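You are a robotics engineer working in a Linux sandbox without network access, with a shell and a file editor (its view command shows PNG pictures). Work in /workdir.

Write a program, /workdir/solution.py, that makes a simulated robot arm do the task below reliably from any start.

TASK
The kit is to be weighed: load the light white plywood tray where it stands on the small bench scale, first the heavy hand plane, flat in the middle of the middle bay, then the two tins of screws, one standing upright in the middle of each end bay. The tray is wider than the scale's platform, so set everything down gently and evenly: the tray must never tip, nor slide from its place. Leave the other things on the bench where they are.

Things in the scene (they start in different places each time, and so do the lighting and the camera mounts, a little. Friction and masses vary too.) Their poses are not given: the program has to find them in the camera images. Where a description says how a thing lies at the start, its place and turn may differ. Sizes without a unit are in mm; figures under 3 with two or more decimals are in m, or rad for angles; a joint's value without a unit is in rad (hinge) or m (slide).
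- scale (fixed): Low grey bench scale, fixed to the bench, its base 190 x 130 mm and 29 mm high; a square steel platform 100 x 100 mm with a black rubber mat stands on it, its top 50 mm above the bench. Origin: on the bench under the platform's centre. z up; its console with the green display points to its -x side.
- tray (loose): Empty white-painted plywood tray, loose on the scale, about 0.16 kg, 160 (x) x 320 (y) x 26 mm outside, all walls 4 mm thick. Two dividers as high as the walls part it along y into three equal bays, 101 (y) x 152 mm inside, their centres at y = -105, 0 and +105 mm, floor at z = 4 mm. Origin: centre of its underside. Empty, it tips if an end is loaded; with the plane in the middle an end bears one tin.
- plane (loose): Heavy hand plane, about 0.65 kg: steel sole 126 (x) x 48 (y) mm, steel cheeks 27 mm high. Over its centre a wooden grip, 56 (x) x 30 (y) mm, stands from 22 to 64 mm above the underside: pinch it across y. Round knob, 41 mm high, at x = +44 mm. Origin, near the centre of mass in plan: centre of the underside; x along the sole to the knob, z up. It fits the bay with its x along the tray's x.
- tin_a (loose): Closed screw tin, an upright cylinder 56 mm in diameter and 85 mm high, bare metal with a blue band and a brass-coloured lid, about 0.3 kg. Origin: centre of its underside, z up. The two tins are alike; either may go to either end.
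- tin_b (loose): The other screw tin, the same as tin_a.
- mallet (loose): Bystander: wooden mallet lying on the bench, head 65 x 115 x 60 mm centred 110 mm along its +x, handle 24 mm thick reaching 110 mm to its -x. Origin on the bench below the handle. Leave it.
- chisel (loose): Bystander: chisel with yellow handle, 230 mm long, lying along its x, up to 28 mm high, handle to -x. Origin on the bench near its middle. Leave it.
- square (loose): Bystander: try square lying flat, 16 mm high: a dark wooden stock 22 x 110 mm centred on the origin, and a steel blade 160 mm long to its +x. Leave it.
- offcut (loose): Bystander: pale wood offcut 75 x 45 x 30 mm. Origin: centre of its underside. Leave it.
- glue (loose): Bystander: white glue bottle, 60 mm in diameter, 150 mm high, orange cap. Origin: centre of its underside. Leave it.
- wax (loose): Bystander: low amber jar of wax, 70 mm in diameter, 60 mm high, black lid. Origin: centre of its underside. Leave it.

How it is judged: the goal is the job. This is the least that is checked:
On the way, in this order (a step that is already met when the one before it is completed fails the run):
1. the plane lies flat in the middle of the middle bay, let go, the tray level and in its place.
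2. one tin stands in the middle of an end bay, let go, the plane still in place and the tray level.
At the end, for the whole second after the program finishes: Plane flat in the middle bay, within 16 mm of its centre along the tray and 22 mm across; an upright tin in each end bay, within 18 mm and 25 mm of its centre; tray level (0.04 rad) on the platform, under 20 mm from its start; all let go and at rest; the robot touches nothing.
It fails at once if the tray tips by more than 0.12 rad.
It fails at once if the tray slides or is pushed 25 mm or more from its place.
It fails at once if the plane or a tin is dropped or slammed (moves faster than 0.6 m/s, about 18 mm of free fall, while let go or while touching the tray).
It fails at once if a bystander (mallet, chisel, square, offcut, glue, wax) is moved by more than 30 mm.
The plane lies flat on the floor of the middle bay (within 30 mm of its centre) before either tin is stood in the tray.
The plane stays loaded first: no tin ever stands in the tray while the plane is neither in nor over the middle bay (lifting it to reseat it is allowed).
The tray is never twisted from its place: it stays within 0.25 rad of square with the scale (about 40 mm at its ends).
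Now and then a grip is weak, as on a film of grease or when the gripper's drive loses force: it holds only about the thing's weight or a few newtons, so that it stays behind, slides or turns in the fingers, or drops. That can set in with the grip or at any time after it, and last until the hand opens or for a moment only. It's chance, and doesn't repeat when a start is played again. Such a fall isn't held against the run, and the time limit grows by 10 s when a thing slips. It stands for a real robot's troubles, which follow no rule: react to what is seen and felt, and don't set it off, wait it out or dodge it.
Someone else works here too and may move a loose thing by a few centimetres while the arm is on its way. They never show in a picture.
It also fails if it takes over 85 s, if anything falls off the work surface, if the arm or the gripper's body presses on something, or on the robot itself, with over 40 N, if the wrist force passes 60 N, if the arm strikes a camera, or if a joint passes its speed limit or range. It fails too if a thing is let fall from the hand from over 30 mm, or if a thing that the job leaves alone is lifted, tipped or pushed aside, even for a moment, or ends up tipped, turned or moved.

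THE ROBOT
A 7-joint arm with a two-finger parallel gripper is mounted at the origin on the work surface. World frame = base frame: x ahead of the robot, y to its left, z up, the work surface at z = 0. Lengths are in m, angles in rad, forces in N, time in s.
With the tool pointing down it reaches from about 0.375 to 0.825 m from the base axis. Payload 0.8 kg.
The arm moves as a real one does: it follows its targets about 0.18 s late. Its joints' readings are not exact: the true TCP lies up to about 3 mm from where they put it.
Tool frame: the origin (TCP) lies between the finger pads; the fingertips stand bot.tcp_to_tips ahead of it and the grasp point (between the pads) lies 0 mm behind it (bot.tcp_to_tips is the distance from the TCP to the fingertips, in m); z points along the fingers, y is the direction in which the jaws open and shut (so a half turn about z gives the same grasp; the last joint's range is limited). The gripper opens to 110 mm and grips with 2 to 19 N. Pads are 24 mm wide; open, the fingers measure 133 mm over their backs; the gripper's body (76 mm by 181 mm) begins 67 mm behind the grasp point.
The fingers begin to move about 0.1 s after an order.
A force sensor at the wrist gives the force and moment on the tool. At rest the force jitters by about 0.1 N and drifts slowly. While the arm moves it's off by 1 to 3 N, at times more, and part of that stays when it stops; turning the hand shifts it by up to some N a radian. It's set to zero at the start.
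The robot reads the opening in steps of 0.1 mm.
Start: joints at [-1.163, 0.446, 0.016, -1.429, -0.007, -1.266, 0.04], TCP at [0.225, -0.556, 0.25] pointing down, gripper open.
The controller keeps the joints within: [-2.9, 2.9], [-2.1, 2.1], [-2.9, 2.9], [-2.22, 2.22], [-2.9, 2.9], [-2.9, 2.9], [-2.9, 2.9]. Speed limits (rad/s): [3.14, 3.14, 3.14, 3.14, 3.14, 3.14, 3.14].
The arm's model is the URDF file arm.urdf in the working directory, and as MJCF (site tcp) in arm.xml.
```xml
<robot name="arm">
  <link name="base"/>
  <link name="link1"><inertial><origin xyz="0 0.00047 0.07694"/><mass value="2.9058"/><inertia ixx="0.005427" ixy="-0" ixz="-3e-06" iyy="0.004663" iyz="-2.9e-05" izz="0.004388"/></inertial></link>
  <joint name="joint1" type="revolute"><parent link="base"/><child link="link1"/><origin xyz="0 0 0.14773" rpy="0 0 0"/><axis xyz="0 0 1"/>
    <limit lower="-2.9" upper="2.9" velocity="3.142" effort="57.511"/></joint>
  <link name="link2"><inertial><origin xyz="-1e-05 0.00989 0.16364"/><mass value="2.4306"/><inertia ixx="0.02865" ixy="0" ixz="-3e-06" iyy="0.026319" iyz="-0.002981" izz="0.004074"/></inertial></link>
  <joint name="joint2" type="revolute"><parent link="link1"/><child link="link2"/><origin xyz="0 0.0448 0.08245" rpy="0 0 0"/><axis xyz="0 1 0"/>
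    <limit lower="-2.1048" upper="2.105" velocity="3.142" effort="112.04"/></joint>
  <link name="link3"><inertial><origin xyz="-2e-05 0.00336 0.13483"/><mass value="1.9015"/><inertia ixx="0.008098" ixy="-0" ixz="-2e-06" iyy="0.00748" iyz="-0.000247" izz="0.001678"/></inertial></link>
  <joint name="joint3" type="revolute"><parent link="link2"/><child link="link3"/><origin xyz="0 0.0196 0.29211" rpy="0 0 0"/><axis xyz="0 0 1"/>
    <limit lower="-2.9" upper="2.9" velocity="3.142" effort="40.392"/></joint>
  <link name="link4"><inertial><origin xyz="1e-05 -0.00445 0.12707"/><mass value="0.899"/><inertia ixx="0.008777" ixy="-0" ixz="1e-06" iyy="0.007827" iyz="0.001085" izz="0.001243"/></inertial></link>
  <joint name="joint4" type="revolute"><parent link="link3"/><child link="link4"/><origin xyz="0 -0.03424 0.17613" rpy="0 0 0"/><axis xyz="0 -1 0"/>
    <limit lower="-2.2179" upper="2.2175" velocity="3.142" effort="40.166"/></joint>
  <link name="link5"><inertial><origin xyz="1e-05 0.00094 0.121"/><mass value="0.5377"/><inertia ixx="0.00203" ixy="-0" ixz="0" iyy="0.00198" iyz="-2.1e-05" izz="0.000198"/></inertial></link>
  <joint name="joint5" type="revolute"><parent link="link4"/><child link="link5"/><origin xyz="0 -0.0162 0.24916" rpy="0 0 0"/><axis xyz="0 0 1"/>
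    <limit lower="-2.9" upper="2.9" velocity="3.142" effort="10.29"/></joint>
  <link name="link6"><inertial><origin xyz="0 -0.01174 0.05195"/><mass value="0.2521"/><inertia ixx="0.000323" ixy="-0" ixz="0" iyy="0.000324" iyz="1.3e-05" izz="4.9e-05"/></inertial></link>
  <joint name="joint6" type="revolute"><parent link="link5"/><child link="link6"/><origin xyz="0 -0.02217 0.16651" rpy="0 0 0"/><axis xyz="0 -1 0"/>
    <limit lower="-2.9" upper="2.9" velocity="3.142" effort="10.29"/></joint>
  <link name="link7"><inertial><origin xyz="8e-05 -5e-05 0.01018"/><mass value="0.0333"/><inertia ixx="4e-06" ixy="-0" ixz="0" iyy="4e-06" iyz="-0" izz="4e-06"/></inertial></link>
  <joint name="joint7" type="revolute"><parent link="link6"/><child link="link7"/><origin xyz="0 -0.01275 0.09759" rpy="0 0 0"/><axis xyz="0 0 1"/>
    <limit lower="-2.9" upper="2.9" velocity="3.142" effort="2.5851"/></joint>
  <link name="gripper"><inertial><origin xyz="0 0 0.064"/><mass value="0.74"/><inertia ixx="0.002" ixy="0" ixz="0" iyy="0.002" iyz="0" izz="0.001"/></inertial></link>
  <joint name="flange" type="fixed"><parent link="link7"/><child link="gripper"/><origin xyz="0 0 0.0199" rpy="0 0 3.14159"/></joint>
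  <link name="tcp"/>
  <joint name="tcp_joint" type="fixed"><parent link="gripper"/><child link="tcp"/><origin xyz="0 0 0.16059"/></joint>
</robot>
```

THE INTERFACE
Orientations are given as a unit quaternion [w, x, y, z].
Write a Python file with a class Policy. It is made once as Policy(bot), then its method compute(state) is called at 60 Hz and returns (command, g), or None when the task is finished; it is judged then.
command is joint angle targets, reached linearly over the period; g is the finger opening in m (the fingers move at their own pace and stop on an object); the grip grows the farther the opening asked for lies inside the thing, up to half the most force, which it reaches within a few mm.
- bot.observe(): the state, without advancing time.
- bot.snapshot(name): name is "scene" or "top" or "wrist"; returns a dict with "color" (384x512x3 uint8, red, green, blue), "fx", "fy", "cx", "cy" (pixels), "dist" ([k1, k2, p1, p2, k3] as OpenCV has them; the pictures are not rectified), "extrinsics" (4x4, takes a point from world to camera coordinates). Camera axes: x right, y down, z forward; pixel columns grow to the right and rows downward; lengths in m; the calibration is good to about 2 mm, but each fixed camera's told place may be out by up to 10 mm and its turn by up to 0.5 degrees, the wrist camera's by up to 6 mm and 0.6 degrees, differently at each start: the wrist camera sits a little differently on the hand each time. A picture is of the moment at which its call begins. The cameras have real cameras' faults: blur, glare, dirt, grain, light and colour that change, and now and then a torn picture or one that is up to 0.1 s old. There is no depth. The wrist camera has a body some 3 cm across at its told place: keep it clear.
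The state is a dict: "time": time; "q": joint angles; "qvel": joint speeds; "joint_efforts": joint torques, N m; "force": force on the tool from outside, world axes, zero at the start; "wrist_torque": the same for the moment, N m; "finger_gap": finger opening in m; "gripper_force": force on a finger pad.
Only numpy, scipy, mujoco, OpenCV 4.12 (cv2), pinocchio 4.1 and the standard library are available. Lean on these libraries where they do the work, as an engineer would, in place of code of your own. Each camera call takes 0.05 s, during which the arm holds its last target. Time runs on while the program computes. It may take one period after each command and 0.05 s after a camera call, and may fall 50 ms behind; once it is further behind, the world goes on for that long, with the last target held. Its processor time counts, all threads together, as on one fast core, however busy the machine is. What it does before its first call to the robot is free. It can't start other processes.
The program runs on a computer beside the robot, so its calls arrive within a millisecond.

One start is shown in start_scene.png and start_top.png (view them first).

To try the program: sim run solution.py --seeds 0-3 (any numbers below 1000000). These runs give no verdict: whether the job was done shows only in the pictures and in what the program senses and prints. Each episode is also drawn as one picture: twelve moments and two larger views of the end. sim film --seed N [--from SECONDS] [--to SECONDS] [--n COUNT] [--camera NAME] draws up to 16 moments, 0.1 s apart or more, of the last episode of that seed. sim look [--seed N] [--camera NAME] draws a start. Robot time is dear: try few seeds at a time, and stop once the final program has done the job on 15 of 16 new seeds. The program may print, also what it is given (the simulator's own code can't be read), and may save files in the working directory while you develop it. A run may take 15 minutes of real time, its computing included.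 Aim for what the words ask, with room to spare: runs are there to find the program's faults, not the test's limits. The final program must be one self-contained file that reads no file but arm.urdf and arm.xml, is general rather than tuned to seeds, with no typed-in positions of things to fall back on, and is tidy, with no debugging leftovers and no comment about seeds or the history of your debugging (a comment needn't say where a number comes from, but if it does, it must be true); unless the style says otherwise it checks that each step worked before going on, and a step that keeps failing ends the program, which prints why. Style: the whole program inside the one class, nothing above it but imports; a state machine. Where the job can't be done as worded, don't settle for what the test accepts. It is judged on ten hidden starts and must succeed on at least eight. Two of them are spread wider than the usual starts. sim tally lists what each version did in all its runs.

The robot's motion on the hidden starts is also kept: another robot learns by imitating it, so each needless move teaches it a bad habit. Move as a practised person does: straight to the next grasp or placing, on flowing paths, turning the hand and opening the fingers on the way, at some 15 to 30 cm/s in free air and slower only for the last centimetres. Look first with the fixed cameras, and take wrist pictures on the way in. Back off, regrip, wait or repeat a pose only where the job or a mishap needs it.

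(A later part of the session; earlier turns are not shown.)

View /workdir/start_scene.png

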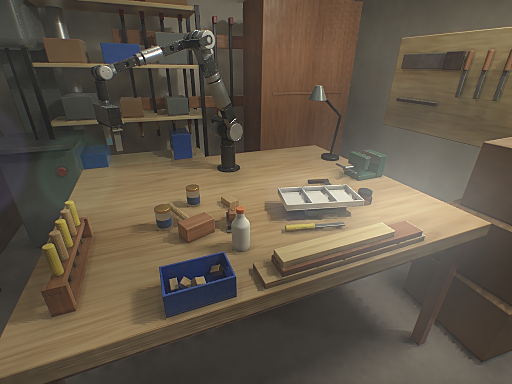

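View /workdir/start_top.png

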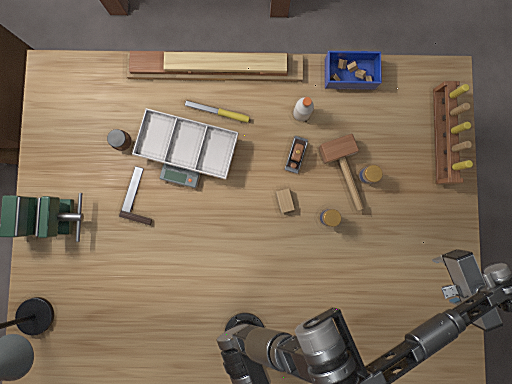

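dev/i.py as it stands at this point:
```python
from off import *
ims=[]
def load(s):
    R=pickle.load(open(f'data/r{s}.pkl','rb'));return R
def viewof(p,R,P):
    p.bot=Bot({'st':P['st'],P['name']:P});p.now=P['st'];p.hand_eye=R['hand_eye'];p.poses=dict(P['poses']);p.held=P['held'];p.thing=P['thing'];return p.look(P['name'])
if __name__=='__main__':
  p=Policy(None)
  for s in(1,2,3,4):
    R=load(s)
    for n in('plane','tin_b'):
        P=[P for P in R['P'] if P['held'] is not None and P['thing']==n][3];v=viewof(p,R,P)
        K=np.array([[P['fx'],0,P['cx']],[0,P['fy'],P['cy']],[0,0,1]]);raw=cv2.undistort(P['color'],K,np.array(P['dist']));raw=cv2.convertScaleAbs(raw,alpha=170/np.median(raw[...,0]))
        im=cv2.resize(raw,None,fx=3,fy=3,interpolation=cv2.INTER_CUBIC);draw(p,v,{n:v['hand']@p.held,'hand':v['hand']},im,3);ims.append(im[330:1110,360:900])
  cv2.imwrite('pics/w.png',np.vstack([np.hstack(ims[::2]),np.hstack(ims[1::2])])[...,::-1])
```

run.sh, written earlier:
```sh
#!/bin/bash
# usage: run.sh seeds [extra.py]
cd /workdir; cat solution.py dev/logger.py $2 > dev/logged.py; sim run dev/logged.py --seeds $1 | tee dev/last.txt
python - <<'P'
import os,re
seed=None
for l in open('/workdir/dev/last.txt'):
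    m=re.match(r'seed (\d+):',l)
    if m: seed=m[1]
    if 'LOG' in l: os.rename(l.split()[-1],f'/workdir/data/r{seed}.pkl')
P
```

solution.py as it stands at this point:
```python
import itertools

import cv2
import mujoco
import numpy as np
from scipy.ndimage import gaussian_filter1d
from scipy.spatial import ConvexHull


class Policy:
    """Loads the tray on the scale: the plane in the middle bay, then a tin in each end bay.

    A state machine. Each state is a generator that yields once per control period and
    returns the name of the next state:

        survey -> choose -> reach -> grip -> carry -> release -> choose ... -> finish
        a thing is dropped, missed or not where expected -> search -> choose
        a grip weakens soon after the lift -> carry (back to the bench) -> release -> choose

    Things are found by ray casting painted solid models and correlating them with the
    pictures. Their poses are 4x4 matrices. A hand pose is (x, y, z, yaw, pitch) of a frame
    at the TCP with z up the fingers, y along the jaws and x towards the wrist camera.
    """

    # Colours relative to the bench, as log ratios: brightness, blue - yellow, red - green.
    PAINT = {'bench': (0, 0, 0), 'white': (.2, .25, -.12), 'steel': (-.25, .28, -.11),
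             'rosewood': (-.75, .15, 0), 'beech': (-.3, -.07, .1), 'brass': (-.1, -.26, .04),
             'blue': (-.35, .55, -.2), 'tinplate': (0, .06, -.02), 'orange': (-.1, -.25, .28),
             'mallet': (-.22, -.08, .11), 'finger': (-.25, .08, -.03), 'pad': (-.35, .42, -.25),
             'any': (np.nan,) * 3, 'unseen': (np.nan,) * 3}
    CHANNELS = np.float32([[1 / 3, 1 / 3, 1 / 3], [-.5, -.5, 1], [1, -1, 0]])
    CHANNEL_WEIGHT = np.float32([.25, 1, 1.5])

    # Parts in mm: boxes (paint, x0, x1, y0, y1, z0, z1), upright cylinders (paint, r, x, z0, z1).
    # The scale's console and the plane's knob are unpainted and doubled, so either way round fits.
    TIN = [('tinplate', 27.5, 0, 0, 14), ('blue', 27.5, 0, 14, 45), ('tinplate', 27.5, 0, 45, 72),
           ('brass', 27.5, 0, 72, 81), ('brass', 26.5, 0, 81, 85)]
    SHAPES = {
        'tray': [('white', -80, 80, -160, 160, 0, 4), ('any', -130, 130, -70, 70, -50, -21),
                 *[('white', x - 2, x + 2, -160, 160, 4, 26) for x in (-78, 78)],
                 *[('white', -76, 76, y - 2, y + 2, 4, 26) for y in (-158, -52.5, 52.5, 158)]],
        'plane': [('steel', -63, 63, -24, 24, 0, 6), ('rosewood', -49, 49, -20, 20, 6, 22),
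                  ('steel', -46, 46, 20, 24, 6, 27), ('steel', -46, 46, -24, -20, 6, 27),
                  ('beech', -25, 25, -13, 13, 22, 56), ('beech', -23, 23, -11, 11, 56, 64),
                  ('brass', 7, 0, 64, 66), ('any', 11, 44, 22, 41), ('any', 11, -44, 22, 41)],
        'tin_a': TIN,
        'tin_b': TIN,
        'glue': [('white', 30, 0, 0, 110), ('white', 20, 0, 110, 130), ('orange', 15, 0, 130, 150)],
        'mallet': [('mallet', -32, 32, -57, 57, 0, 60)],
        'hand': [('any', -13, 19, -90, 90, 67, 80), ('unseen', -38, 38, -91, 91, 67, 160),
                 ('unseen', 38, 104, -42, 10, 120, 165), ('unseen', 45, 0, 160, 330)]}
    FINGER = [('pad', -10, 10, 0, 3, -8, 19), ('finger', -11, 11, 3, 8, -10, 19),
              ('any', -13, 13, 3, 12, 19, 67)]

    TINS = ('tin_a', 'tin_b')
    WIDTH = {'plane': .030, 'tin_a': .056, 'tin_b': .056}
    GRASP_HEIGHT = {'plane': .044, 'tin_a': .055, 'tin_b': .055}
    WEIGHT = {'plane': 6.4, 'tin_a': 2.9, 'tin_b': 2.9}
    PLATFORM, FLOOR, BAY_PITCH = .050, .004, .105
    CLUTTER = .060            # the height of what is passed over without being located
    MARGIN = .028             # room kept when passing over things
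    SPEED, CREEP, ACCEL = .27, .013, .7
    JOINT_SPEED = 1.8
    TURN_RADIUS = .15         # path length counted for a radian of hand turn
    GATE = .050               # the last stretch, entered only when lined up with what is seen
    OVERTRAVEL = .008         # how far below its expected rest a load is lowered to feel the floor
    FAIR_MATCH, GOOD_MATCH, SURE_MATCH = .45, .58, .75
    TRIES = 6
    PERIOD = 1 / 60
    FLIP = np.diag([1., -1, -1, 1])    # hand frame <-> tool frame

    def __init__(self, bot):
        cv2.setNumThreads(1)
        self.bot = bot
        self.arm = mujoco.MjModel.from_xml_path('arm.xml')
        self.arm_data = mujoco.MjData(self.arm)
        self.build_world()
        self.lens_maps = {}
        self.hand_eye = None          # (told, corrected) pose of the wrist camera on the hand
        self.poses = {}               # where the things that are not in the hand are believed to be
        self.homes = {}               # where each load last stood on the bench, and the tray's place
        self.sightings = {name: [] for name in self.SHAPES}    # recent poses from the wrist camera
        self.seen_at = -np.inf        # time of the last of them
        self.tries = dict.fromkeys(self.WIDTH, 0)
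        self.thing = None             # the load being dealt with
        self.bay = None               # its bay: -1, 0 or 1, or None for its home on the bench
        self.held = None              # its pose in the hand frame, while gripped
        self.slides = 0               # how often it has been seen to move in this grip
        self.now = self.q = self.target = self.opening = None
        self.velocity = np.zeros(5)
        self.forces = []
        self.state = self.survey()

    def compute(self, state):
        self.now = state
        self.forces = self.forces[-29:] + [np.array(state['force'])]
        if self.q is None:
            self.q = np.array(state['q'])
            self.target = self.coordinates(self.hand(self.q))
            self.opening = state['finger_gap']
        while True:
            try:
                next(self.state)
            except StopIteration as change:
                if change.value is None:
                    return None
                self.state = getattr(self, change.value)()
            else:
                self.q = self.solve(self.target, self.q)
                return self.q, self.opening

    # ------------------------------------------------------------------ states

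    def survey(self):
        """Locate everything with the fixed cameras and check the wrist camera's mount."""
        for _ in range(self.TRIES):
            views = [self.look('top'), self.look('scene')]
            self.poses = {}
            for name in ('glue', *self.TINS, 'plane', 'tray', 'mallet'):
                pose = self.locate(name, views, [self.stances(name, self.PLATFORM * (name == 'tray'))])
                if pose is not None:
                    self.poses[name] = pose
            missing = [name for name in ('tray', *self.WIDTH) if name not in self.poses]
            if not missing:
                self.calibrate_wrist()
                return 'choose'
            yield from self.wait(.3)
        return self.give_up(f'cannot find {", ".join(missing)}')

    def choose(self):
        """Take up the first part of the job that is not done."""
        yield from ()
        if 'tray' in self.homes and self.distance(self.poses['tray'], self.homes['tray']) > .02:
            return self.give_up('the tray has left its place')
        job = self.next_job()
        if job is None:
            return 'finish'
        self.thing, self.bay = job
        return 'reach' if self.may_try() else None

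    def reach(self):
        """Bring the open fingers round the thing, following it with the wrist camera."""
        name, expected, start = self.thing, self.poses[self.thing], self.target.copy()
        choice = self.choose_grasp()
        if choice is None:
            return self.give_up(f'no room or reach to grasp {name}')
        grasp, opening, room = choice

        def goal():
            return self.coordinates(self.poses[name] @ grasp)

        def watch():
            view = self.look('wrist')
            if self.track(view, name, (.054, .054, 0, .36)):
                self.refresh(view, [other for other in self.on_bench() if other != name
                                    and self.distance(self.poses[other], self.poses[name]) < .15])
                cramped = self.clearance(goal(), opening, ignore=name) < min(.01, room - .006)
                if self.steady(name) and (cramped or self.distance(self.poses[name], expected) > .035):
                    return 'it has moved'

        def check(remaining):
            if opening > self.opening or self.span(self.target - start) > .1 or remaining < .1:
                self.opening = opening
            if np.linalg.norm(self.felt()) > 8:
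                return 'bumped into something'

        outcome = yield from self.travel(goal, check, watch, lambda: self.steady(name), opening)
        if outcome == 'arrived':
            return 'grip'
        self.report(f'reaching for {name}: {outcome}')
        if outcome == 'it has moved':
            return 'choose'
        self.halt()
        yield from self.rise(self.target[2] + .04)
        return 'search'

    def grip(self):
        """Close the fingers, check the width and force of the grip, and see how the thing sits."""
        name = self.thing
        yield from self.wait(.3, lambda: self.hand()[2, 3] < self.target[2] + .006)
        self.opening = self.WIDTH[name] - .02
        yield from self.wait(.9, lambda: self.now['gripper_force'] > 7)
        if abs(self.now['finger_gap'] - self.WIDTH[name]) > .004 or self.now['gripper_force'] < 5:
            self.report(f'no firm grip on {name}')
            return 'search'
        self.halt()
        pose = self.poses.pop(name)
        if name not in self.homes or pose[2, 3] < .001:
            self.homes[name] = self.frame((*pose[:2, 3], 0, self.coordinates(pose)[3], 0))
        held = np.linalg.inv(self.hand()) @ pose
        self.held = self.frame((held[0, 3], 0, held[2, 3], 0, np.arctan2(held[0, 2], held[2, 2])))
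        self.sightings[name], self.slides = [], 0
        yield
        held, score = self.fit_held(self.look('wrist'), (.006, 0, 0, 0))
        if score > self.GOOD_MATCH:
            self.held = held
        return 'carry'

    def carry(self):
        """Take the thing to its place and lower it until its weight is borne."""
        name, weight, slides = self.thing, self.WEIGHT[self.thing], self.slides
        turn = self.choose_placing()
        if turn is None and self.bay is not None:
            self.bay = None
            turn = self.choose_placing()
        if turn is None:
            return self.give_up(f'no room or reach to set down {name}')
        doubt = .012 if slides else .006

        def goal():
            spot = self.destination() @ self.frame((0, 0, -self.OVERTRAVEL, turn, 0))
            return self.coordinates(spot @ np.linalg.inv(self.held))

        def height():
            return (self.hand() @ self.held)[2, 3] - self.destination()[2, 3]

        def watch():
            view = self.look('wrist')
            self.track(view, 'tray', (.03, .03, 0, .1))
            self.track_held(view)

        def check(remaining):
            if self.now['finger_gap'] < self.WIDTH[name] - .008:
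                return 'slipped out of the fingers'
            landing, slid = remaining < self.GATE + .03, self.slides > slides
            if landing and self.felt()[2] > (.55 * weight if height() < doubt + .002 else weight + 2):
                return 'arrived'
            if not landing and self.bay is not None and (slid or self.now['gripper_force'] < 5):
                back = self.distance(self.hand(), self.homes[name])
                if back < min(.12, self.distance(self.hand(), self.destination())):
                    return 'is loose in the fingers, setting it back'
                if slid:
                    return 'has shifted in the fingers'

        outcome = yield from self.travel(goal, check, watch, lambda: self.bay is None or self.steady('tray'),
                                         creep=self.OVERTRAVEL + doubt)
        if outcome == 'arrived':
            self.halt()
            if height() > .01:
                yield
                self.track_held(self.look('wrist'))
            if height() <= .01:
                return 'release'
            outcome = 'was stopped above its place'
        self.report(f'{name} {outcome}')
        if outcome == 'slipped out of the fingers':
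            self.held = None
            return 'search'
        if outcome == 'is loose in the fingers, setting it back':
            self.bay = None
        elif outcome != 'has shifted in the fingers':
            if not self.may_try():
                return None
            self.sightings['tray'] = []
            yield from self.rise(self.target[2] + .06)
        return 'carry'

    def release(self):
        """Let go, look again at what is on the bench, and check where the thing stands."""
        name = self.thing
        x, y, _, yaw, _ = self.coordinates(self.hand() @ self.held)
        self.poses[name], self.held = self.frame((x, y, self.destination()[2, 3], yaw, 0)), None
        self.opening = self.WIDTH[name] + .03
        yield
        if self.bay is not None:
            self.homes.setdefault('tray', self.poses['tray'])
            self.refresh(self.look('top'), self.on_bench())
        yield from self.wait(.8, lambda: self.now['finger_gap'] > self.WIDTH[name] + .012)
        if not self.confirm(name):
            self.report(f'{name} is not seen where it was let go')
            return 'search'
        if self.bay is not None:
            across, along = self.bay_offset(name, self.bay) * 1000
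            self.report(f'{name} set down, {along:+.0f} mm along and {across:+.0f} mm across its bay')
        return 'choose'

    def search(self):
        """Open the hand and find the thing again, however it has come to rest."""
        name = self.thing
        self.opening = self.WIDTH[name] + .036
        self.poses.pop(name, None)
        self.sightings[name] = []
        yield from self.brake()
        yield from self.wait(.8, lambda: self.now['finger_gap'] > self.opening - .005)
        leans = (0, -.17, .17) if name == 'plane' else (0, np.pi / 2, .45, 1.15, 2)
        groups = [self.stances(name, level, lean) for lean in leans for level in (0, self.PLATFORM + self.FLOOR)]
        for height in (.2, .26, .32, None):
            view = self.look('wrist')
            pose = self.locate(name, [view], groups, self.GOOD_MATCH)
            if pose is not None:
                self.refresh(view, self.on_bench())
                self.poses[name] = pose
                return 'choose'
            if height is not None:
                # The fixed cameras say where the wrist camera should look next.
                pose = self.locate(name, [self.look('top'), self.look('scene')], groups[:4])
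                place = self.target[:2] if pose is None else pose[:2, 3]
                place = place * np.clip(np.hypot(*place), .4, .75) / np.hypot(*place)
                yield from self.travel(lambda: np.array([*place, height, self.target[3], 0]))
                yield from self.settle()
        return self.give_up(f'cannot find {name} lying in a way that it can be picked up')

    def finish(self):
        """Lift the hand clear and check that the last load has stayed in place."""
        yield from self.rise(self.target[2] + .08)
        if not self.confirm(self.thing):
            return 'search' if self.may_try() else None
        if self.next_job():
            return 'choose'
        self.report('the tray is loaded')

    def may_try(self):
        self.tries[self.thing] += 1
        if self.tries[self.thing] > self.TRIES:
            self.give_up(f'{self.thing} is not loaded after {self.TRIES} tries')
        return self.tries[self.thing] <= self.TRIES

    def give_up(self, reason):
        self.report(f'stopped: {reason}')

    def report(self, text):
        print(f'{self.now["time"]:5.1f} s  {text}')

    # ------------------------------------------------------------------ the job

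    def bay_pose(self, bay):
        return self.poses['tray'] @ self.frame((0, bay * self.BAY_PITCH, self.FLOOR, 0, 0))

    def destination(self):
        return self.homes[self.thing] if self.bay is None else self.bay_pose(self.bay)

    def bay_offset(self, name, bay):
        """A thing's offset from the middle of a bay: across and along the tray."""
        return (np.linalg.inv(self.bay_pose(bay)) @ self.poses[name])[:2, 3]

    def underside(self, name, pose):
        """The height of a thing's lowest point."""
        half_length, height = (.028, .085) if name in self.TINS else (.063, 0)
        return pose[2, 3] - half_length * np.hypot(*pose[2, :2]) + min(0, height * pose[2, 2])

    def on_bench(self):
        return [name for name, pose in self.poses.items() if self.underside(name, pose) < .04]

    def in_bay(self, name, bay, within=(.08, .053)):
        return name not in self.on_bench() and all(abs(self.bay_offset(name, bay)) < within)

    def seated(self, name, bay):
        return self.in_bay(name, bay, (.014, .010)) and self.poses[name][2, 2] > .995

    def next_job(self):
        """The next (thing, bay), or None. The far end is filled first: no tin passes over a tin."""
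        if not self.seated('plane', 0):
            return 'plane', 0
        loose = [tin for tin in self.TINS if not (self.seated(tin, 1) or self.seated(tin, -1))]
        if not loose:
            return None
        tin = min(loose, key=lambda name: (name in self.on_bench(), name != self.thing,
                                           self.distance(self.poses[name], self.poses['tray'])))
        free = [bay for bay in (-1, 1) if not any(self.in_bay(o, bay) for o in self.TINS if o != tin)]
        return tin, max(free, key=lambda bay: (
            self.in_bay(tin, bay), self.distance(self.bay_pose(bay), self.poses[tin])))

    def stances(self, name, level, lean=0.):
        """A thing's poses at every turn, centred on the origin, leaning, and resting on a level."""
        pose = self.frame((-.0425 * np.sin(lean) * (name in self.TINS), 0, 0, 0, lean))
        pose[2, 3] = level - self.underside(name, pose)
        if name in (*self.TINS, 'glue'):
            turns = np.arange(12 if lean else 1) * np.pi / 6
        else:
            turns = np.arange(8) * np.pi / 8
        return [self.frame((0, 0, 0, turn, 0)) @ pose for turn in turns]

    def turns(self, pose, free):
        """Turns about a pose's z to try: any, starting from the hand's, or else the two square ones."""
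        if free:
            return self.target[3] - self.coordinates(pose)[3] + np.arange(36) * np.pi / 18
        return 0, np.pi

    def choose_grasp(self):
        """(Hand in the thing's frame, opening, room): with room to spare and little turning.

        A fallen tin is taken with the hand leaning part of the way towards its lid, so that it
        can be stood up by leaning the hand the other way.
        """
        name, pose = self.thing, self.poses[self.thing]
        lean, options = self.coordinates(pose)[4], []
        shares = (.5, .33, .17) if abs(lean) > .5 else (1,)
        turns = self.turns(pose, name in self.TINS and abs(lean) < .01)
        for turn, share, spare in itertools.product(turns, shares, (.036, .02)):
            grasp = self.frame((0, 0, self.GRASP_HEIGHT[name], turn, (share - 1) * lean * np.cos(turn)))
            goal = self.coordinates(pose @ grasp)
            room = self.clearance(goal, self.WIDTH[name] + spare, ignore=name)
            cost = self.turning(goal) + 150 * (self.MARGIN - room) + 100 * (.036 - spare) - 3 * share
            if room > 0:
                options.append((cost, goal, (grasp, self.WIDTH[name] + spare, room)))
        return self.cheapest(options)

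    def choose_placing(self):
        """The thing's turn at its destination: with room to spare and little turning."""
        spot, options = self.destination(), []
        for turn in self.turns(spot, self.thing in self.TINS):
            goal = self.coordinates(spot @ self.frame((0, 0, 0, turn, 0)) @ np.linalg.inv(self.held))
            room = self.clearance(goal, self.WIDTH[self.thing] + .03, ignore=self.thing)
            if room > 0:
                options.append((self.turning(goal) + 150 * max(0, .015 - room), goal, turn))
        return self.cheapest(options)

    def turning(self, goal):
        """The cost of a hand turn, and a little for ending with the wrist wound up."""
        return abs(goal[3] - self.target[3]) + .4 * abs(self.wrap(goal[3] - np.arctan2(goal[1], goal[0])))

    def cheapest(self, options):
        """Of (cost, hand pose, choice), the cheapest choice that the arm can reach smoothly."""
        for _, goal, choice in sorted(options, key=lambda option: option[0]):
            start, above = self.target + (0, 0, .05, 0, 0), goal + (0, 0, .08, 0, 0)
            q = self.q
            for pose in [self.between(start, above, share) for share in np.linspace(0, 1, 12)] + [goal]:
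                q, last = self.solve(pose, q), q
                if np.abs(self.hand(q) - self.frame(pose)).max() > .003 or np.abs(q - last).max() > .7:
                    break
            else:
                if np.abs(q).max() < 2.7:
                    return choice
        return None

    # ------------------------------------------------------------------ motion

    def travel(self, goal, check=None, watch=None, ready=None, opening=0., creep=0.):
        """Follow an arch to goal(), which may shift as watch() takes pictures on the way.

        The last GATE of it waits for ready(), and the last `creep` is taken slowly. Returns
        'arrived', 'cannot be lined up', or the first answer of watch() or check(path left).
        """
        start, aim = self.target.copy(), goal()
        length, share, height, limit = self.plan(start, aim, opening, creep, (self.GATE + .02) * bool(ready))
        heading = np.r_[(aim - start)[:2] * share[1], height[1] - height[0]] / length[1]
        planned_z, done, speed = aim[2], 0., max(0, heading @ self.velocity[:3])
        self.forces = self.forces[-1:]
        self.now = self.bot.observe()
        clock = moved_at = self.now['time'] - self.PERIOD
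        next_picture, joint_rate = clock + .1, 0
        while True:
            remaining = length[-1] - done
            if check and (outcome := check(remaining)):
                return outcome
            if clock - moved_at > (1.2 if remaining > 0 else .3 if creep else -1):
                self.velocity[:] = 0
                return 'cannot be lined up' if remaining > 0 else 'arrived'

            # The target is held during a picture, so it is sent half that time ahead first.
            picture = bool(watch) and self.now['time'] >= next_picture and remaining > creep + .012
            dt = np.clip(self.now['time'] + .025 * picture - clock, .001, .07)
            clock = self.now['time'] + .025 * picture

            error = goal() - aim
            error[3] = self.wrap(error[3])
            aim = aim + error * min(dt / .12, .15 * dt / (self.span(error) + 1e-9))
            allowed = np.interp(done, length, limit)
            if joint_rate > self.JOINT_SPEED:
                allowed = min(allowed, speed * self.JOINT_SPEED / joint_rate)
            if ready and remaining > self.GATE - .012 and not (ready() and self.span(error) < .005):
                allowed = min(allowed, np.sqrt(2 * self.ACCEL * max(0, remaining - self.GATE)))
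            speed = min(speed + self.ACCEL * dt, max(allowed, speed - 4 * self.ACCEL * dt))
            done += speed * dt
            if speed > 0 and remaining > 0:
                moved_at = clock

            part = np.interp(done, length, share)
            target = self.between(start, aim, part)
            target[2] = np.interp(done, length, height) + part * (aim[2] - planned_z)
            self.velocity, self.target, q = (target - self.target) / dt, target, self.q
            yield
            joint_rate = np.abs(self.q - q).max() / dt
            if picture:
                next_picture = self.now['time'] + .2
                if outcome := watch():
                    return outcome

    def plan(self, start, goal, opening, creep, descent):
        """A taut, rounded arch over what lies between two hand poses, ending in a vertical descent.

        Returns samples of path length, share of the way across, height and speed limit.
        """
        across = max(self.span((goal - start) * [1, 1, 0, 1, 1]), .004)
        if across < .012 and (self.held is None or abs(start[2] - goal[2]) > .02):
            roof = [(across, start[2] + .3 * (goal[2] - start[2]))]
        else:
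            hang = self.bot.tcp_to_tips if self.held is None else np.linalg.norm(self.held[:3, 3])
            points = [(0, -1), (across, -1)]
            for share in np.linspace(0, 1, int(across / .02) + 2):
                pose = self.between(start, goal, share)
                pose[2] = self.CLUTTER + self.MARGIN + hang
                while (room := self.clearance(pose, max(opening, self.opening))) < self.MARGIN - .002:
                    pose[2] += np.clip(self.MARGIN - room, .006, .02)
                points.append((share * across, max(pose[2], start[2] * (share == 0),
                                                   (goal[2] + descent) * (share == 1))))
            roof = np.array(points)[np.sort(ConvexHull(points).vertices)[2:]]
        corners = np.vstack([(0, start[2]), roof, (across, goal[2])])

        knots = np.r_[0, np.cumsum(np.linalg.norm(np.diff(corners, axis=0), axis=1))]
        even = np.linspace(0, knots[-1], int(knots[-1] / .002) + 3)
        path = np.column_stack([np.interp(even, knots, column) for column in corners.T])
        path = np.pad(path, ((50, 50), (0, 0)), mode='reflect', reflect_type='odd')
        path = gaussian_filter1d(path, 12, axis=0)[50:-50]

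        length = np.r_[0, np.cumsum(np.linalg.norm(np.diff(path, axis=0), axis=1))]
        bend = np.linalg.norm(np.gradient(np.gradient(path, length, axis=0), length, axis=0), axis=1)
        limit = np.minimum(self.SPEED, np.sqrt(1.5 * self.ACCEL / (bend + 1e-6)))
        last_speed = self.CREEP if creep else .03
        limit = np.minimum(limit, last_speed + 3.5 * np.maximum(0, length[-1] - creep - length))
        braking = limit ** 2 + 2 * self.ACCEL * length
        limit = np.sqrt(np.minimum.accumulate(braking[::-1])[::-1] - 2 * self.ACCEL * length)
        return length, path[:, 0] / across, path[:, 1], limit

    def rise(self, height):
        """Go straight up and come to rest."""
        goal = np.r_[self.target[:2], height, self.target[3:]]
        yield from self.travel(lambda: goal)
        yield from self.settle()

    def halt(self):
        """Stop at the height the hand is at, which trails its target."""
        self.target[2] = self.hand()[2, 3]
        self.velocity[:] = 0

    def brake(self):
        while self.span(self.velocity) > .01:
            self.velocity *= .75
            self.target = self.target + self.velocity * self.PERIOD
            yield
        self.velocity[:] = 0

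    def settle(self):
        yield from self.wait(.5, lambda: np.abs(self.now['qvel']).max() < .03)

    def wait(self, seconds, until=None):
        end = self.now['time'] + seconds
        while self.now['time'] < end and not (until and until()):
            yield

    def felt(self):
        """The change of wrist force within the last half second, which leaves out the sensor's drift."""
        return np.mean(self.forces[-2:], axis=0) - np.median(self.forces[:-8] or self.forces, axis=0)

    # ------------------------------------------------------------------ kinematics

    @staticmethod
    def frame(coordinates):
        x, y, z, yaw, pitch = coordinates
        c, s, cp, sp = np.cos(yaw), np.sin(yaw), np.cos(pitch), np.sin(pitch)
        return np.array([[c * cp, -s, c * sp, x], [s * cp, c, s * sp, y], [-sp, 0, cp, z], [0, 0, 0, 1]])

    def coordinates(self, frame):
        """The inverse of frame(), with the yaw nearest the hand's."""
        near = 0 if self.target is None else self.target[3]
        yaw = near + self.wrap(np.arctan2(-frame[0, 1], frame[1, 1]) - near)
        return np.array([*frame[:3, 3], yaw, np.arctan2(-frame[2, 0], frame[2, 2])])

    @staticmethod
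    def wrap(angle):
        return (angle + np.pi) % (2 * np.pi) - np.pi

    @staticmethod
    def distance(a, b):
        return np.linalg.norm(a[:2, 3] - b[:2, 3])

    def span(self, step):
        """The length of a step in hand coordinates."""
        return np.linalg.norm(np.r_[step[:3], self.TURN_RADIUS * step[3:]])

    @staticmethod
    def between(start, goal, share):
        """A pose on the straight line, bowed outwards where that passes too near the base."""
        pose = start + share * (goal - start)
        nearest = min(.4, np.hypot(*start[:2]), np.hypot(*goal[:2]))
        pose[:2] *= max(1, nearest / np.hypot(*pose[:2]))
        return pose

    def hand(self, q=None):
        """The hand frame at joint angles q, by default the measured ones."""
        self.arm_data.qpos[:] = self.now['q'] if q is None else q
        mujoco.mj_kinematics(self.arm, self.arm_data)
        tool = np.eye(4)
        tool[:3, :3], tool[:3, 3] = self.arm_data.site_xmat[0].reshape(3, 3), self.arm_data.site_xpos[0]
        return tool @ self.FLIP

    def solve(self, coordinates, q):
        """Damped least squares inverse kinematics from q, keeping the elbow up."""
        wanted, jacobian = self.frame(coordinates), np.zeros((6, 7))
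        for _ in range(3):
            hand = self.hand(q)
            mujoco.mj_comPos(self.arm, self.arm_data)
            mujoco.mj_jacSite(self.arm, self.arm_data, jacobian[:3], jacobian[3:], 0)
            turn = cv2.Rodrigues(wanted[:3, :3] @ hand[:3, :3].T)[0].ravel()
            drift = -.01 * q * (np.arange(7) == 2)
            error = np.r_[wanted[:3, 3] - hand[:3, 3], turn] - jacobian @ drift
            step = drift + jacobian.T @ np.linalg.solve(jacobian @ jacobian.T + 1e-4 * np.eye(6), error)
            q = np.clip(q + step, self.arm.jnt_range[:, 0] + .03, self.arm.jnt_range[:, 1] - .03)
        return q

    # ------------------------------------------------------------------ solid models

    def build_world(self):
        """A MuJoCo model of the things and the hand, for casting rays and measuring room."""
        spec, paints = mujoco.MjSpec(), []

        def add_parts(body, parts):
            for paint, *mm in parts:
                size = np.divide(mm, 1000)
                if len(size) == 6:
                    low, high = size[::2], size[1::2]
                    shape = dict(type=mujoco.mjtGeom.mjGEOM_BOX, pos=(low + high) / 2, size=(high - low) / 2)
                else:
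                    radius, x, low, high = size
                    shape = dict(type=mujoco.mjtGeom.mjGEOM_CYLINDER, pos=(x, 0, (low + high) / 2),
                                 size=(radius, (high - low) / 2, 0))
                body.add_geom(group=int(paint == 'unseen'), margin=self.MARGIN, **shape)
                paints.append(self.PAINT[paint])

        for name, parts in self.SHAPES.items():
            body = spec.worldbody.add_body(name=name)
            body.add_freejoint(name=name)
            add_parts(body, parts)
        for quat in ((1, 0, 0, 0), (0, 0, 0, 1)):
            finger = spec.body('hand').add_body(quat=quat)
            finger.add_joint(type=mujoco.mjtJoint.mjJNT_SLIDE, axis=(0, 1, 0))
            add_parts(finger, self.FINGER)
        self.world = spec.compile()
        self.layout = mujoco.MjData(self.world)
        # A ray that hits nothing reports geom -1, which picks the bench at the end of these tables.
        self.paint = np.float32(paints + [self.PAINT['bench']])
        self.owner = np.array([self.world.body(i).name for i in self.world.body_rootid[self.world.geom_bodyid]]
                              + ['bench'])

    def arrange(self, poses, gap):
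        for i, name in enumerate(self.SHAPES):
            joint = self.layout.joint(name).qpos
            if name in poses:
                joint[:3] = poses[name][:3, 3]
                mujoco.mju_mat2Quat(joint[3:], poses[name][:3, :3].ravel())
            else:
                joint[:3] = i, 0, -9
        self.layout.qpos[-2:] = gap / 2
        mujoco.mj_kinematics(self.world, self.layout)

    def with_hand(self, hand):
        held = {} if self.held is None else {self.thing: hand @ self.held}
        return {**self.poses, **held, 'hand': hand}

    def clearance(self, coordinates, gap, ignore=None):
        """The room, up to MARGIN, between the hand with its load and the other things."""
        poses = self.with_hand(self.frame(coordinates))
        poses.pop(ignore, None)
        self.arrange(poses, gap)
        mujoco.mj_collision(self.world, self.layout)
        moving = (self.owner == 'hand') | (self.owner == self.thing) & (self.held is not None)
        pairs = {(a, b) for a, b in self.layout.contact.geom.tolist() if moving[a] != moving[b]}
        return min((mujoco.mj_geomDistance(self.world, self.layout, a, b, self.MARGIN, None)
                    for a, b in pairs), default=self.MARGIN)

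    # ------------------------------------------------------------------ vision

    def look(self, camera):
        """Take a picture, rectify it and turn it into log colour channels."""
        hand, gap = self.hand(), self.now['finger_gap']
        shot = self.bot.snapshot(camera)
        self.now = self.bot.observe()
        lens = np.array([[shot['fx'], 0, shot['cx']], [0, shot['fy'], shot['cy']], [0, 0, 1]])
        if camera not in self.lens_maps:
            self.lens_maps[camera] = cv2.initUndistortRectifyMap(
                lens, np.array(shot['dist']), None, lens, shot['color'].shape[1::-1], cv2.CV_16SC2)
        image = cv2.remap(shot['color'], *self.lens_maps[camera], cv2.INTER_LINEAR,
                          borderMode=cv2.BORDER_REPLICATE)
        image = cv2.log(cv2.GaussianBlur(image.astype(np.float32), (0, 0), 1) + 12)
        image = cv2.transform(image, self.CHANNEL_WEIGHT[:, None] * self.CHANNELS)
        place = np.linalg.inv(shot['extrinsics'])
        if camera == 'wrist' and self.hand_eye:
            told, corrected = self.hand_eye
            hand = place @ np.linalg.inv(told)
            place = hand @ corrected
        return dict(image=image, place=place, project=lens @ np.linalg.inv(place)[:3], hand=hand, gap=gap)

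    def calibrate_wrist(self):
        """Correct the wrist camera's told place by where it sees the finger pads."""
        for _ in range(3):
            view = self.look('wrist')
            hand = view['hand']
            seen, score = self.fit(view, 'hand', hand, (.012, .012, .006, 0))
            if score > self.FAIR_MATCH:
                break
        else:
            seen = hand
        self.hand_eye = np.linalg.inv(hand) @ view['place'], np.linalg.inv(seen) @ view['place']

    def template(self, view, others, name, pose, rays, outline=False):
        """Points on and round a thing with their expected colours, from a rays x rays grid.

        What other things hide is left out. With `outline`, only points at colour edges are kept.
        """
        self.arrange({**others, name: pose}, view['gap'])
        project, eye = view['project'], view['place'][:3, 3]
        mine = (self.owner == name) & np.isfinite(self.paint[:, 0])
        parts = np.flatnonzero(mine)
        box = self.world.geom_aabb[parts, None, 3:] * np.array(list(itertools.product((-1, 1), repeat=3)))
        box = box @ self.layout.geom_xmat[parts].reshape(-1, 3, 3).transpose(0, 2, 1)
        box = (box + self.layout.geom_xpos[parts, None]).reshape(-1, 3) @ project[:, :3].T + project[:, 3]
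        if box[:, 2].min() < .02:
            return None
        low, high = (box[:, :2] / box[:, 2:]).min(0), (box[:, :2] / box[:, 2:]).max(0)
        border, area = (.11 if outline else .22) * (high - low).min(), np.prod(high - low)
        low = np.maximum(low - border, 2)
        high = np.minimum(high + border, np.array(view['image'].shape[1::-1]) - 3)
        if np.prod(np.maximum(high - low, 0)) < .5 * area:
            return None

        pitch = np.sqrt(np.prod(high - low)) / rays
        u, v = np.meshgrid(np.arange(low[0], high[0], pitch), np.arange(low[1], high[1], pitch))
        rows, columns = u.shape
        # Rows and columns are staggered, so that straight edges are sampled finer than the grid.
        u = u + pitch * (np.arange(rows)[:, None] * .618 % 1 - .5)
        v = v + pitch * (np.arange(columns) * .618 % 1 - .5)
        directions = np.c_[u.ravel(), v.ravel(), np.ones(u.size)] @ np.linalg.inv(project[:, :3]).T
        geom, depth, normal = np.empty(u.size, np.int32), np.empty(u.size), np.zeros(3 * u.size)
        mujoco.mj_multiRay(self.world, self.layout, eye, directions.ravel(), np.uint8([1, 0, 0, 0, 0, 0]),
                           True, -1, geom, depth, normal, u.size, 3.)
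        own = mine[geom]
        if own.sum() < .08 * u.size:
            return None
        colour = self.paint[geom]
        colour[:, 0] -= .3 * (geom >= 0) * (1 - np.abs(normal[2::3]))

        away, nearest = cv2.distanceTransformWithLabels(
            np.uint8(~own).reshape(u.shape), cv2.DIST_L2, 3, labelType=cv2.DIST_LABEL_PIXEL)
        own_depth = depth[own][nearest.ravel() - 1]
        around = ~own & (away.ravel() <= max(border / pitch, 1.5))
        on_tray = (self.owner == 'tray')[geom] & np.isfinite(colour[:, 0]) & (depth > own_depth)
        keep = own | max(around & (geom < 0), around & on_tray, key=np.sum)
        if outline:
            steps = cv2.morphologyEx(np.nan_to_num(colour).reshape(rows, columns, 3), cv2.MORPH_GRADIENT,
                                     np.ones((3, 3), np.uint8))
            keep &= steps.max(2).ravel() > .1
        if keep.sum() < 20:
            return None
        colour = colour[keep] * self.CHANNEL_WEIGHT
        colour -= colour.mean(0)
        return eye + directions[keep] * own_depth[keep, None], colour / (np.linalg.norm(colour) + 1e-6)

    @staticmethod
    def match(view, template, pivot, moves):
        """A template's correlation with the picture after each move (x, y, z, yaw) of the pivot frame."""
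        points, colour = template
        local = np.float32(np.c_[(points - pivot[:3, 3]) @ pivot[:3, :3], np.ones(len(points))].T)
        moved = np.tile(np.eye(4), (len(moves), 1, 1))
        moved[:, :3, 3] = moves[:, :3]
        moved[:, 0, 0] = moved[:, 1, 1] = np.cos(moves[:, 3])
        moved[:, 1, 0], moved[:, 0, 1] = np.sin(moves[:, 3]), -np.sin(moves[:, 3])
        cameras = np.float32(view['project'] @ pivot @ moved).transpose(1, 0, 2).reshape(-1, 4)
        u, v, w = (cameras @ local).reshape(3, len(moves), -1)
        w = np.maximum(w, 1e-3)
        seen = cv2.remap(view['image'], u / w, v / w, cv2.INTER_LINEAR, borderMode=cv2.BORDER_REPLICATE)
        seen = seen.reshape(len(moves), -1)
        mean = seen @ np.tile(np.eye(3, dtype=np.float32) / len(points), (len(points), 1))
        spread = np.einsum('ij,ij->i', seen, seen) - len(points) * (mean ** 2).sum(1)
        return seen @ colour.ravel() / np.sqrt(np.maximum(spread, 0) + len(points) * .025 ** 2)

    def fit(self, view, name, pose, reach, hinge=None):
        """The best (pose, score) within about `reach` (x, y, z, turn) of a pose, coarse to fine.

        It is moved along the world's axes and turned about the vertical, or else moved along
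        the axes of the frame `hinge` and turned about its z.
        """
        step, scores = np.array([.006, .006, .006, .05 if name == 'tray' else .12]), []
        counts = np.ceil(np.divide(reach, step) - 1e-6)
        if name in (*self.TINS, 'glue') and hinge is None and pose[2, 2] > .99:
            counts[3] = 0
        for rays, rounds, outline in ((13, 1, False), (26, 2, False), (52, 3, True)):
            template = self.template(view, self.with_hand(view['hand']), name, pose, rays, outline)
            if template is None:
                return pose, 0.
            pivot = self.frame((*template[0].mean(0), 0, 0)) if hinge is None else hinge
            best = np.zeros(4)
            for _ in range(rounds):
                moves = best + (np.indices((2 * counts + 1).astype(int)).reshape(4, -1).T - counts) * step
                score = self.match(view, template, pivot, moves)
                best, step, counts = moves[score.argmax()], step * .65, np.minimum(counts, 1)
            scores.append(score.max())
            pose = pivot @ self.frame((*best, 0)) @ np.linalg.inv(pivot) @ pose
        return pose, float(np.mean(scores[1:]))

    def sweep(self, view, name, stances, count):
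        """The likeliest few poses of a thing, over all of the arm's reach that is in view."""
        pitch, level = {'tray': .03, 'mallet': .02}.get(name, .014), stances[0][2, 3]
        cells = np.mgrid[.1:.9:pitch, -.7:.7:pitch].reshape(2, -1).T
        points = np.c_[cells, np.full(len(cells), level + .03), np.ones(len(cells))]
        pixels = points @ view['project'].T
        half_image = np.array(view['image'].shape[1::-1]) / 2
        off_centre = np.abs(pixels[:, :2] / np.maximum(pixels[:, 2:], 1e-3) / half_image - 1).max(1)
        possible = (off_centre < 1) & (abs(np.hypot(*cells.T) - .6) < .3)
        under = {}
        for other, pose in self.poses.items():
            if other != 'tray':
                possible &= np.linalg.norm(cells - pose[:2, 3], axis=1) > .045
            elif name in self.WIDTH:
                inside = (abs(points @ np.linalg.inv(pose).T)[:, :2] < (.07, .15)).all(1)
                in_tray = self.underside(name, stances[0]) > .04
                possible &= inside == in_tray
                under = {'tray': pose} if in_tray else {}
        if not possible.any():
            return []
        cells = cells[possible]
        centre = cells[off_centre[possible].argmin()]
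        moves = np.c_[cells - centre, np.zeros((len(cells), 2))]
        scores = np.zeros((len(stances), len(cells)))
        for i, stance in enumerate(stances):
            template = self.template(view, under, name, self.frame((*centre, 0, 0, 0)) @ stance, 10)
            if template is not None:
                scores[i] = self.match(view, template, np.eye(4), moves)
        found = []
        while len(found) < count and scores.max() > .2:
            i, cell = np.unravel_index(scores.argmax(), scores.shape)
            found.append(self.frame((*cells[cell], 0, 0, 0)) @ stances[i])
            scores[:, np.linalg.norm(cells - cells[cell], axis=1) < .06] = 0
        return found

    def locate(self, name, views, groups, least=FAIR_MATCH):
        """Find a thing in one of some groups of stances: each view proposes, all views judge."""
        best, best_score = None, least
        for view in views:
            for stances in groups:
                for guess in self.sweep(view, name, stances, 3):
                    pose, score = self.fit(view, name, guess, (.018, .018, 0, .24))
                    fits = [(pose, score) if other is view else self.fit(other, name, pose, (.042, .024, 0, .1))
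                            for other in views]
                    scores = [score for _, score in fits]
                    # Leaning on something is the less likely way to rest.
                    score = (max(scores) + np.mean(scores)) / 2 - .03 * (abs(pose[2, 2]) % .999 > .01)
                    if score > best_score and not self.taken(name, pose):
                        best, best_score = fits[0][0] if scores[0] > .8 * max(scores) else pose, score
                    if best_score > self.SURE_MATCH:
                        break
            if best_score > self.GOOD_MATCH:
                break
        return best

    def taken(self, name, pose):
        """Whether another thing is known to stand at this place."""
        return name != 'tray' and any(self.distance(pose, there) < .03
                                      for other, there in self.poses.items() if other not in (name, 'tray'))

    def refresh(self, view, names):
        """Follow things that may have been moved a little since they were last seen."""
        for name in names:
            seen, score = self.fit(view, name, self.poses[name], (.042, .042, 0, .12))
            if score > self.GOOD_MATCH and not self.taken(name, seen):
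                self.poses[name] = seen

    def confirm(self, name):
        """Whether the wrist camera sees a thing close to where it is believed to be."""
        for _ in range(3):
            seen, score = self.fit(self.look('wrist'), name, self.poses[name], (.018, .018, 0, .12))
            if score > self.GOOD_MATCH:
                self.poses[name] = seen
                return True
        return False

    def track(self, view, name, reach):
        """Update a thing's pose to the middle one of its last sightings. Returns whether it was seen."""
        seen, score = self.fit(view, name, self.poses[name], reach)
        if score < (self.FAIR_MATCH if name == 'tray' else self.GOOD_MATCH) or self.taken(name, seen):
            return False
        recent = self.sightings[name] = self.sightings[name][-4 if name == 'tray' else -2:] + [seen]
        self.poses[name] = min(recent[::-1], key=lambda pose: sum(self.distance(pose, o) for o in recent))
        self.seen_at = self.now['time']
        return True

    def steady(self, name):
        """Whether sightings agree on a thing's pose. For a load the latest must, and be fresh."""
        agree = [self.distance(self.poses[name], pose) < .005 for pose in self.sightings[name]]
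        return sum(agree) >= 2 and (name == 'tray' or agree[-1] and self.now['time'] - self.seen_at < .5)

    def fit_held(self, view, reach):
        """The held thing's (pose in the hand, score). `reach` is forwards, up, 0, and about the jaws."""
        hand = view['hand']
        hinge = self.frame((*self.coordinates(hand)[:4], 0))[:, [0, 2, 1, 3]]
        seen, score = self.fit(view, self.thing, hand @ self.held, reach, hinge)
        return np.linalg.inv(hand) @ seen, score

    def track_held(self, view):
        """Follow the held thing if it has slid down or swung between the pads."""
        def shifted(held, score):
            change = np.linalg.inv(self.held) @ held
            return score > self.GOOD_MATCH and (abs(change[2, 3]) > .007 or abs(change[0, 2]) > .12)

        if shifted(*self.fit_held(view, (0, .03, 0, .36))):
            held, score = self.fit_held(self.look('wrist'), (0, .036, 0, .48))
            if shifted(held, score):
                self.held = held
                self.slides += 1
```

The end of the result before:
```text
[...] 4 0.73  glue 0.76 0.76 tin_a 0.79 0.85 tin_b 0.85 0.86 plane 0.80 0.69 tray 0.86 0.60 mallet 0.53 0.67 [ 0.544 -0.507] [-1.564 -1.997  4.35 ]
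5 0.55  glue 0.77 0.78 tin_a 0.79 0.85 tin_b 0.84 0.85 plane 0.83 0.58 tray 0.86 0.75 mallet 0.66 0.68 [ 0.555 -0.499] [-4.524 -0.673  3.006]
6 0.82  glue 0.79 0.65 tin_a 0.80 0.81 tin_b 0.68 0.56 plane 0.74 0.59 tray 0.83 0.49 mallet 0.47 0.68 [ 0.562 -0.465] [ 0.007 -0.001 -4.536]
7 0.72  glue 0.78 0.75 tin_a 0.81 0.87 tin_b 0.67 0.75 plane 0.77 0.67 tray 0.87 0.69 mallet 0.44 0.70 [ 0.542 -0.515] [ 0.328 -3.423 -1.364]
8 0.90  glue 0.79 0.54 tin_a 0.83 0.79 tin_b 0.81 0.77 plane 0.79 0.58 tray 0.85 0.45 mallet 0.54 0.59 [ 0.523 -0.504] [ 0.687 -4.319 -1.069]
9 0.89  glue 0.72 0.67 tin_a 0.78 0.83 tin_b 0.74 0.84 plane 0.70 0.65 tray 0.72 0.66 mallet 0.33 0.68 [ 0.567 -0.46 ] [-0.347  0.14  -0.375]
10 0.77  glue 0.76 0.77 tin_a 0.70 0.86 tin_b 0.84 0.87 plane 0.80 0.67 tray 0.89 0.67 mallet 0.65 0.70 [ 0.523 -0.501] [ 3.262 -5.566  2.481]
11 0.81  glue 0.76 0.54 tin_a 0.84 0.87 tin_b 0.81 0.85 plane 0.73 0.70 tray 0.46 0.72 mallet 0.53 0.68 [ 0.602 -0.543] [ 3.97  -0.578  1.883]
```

```bash
cd /workdir; cat > dev/l.py <<'E'
from i import *
p=Policy(None);ims=[]
for s,t in((2,5.0),(2,5.7),(3,12.1),(3,13.4),(4,20.2),(2,22.3)):
    R=load(s);P=min([P for P in R['P'] if P['name']=='wrist'],key=lambda P:abs(P['st']['time']-t));v=viewof(p,R,P)
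    T,sc=p.fit(v,'tray',p.poses['tray'],(.03,.03,0,.1));Tt=R['P'][-1]['poses']['tray']
    K=np.array([[P['fx'],0,P['cx']],[0,P['fy'],P['cy']],[0,0,1]]);im=cv2.undistort(P['color'],K,np.array(P['dist']))
    draw(p,v,{'tray':T},im);draw(p,v,{'tray':Tt},im,1,(0,255,0));ims.append(im)
    print(sc,p.fit(v,'tray',Tt,(0,0,0,0))[1])
cv2.imwrite('pics/w.png',np.vstack([np.hstack(ims[:3]),np.hstack(ims[3:])])[...,::-1])
E
python dev/l.py
```

View /workdir/pics/w.png

```text
0.8162813782691956 0.5958015322685242
0.7713555097579956 0.7309607267379761
0.7603217363357544 0.5077289938926697
0.6827471852302551 0.5695188641548157
0.8098822832107544 0.7459812164306641
0.7101556658744812 0.6772048473358154
```

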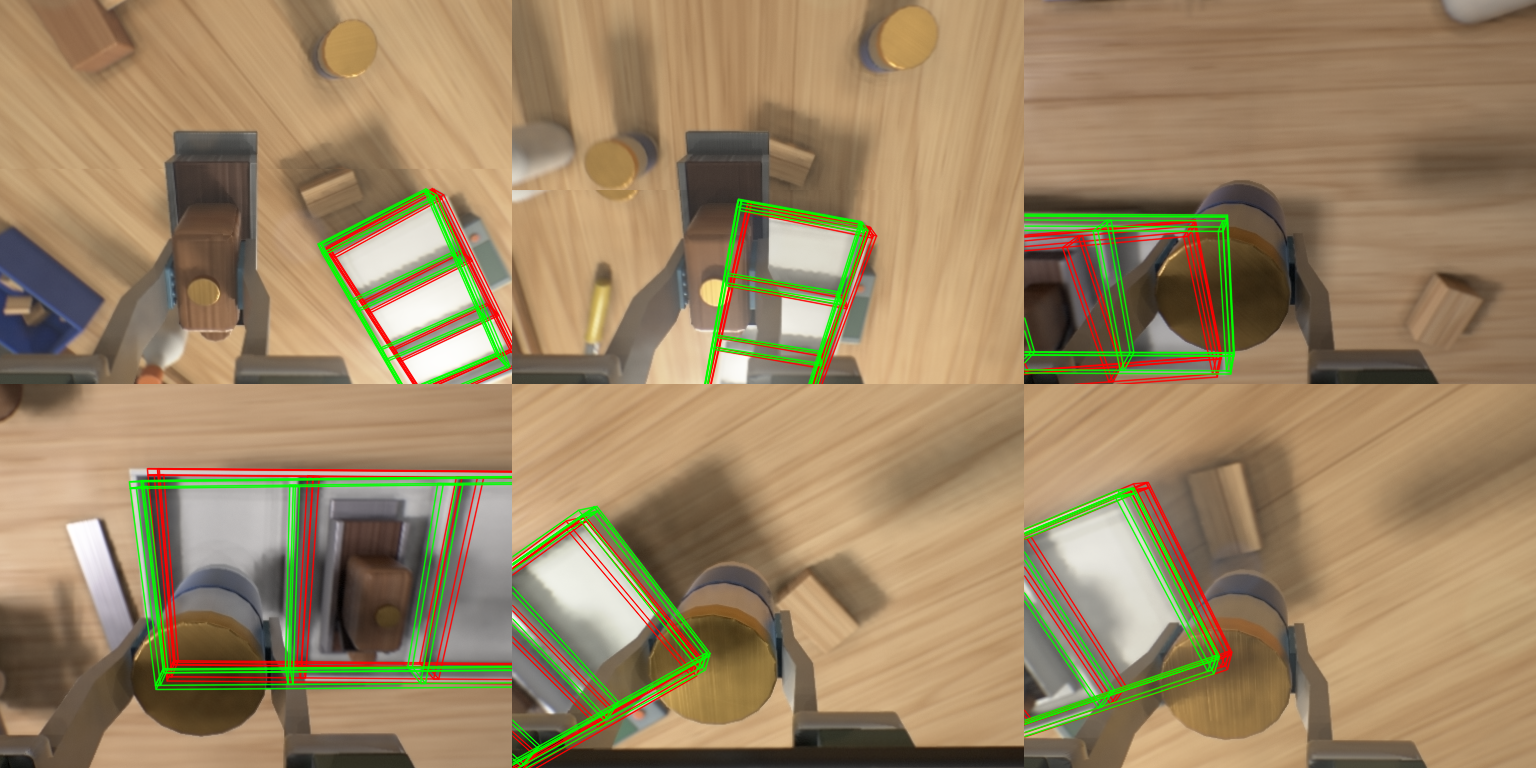

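```bash
cd /workdir; python - <<'E'
s=open('solution.py').read()
s=s.replace("""            self.track(view, 'tray', (.03, .03, 0, .1))
""","""            if self.distance(view['hand'], self.poses['tray']) < .18:
                self.track(view, 'tray', (.012, .012, 0, .05) if self.steady('tray') else (.042, .042, 0, .1))
""")
s=s.replace("[-4 if name == 'tray' else -2:]","[-6 if name == 'tray' else -2:]")
s=s.replace("((13, 1, False), (26, 2, False), (52, 3, True))","((20 if name == 'tray' else 13, 1, False), (26, 2, False), (52, 3, True))")
open('solution.py','w').write(s)
E
time dev/run.sh 5-12
```

```text
seed 5: ran (24.88 s, 0.42 s of it while the program computed)
  peaks (forces smoothed over 0.04 s; joint_speed as a share of its limit): {'wrist_N': 7.95, 'joint_speed': 0.39}
  printed:
      7.5 s  plane set down, -1 mm along and -0 mm across its bay
     14.7 s  tin_a set down, -0 mm along and +1 mm across its bay
     22.4 s  tin_b set down, +0 mm along and +1 mm across its bay
     23.5 s  the tray is loaded
    LOG /workdir/data/run_621363338768.pkl
seed 6: ran (26.7 s, 0.65 s of it while the program computed)
  peaks (forces smoothed over 0.04 s; joint_speed as a share of its limit): {'wrist_N': 11.67, 'joint_speed': 0.41}
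  printed:
      5.9 s  plane has shifted in the fingers
      8.1 s  plane set down, +1 mm along and -2 mm across its bay
     15.6 s  tin_b set down, +0 mm along and +0 mm across its bay
     24.2 s  tin_a set down, +0 mm along and -1 mm across its bay
     25.3 s  the tray is loaded
    LOG /workdir/data/run_639990522228.pkl
seed 7: ran (22.59 s, 0.54 s of it while the program computed)
  peaks (forces smoothed over 0.04 s; joint_speed as a share of its limit): {'wrist_N': 8.28, 'joint_speed': 0.22}
  printed:
      6.9 s  plane set down, +1 mm along and +0 mm across its bay
     12.9 s  tin_b set down, +0 mm along and +0 mm across its bay
     20.1 s  tin_a set down, +0 mm along and -1 mm across its bay
     21.2 s  the tray is loaded
    LOG /workdir/data/run_613652598818.pkl
seed 8: ran (24.97 s, 0.57 s of it while the program computed)
  peaks (forces smoothed over 0.04 s; joint_speed as a share of its limit): {'wrist_N': 7.91, 'joint_speed': 0.21}; upsets: ['plane was moved 16 mm at 1.4 s']
  printed:
      7.2 s  plane set down, +1 mm along and -2 mm across its bay
     14.6 s  tin_b set down, +0 mm along and -1 mm across its bay
     22.5 s  tin_a set down, +0 mm along and -1 mm across its bay
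     23.6 s  the tray is loaded
    LOG /workdir/data/run_619838509909.pkl
seed 9: ran (26.8 s, 0.6 s of it while the program computed)
  peaks (forces smoothed over 0.04 s; joint_speed as a share of its limit): {'wrist_N': 14.17, 'joint_speed': 0.32}; upsets: ['plane was moved 22 mm at 1.7 s']
  printed:
      7.9 s  plane set down, +1 mm along and +1 mm across its bay
     15.5 s  tin_b set down, -1 mm along and -0 mm across its bay
     24.3 s  tin_a set down, -1 mm along and -1 mm across its bay
     25.4 s  the tray is loaded
    LOG /workdir/data/run_761130153037.pkl
seed 10: ran (27.57 s, 0.62 s of it while the program computed)
  peaks (forces smoothed over 0.04 s; joint_speed as a share of its limit): {'wrist_N': 8.73, 'joint_speed': 0.31}
  printed:
      3.8 s  plane is loose in the fingers, setting it back
      3.9 s  plane slipped out of the fingers
     10.0 s  plane set down, -1 mm along and -0 mm across its bay
     16.9 s  tin_a set down, +0 mm along and +1 mm across its bay
     25.1 s  tin_b set down, +0 mm along and +1 mm across its bay
     26.2 s  the tray is loaded
    LOG /workdir/data/run_804416155108.pkl
seed 11: ran (31.62 s, 0.7 s of it while the program computed)
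  peaks (forces smoothed over 0.04 s; joint_speed as a share of its limit): {'wrist_N': 10.18, 'joint_speed': 0.45}
  printed:
      7.5 s  plane cannot be lined up
     11.4 s  plane set down, +0 mm along and +0 mm across its bay
     17.6 s  tin_b has shifted in the fingers
     17.9 s  tin_b has shifted in the fingers
     20.5 s  tin_b set down, +0 mm along and +0 mm across its bay
     29.2 s  tin_a set down, -0 mm along and -0 mm across its bay
     30.3 s  the tray is loaded
    LOG /workdir/data/run_789478027428.pkl
seed 12: ran (27.53 s, 0.7 s of it while the program computed)
  peaks (forces smoothed over 0.04 s; joint_speed as a share of its limit): {'wrist_N': 8.37, 'joint_speed': 0.36}
  printed:
      7.8 s  plane set down, -0 mm along and -1 mm across its bay
     14.1 s  tin_b set down, +1 mm along and +0 mm across its bay
     18.8 s  tin_a is loose in the fingers, setting it back
     19.0 s  tin_a slipped out of the fingers
     25.1 s  tin_a set down, +1 mm along and +1 mm across its bay
     26.2 s  the tray is loaded
    LOG /workdir/data/run_822287218872.pkl
seed 5 drawn, picture: /workdir/pics/film_25_5.png
seed 6 drawn, picture: /workdir/pics/film_25_6.png
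seed 7 drawn, picture: /workdir/pics/film_25_7.png
seed 8 drawn, picture: /workdir/pics/film_25_8.png
seed 9 drawn, picture: /workdir/pics/film_25_9.png
seed 10 drawn, picture: /workdir/pics/film_25_10.png
seed 11 drawn, picture: /workdir/pics/film_25_11.png
seed 12 drawn, picture: /workdir/pics/film_25_12.png
8 run

real	5m58.480s
user	0m0.143s
sys	0m0.051s
```

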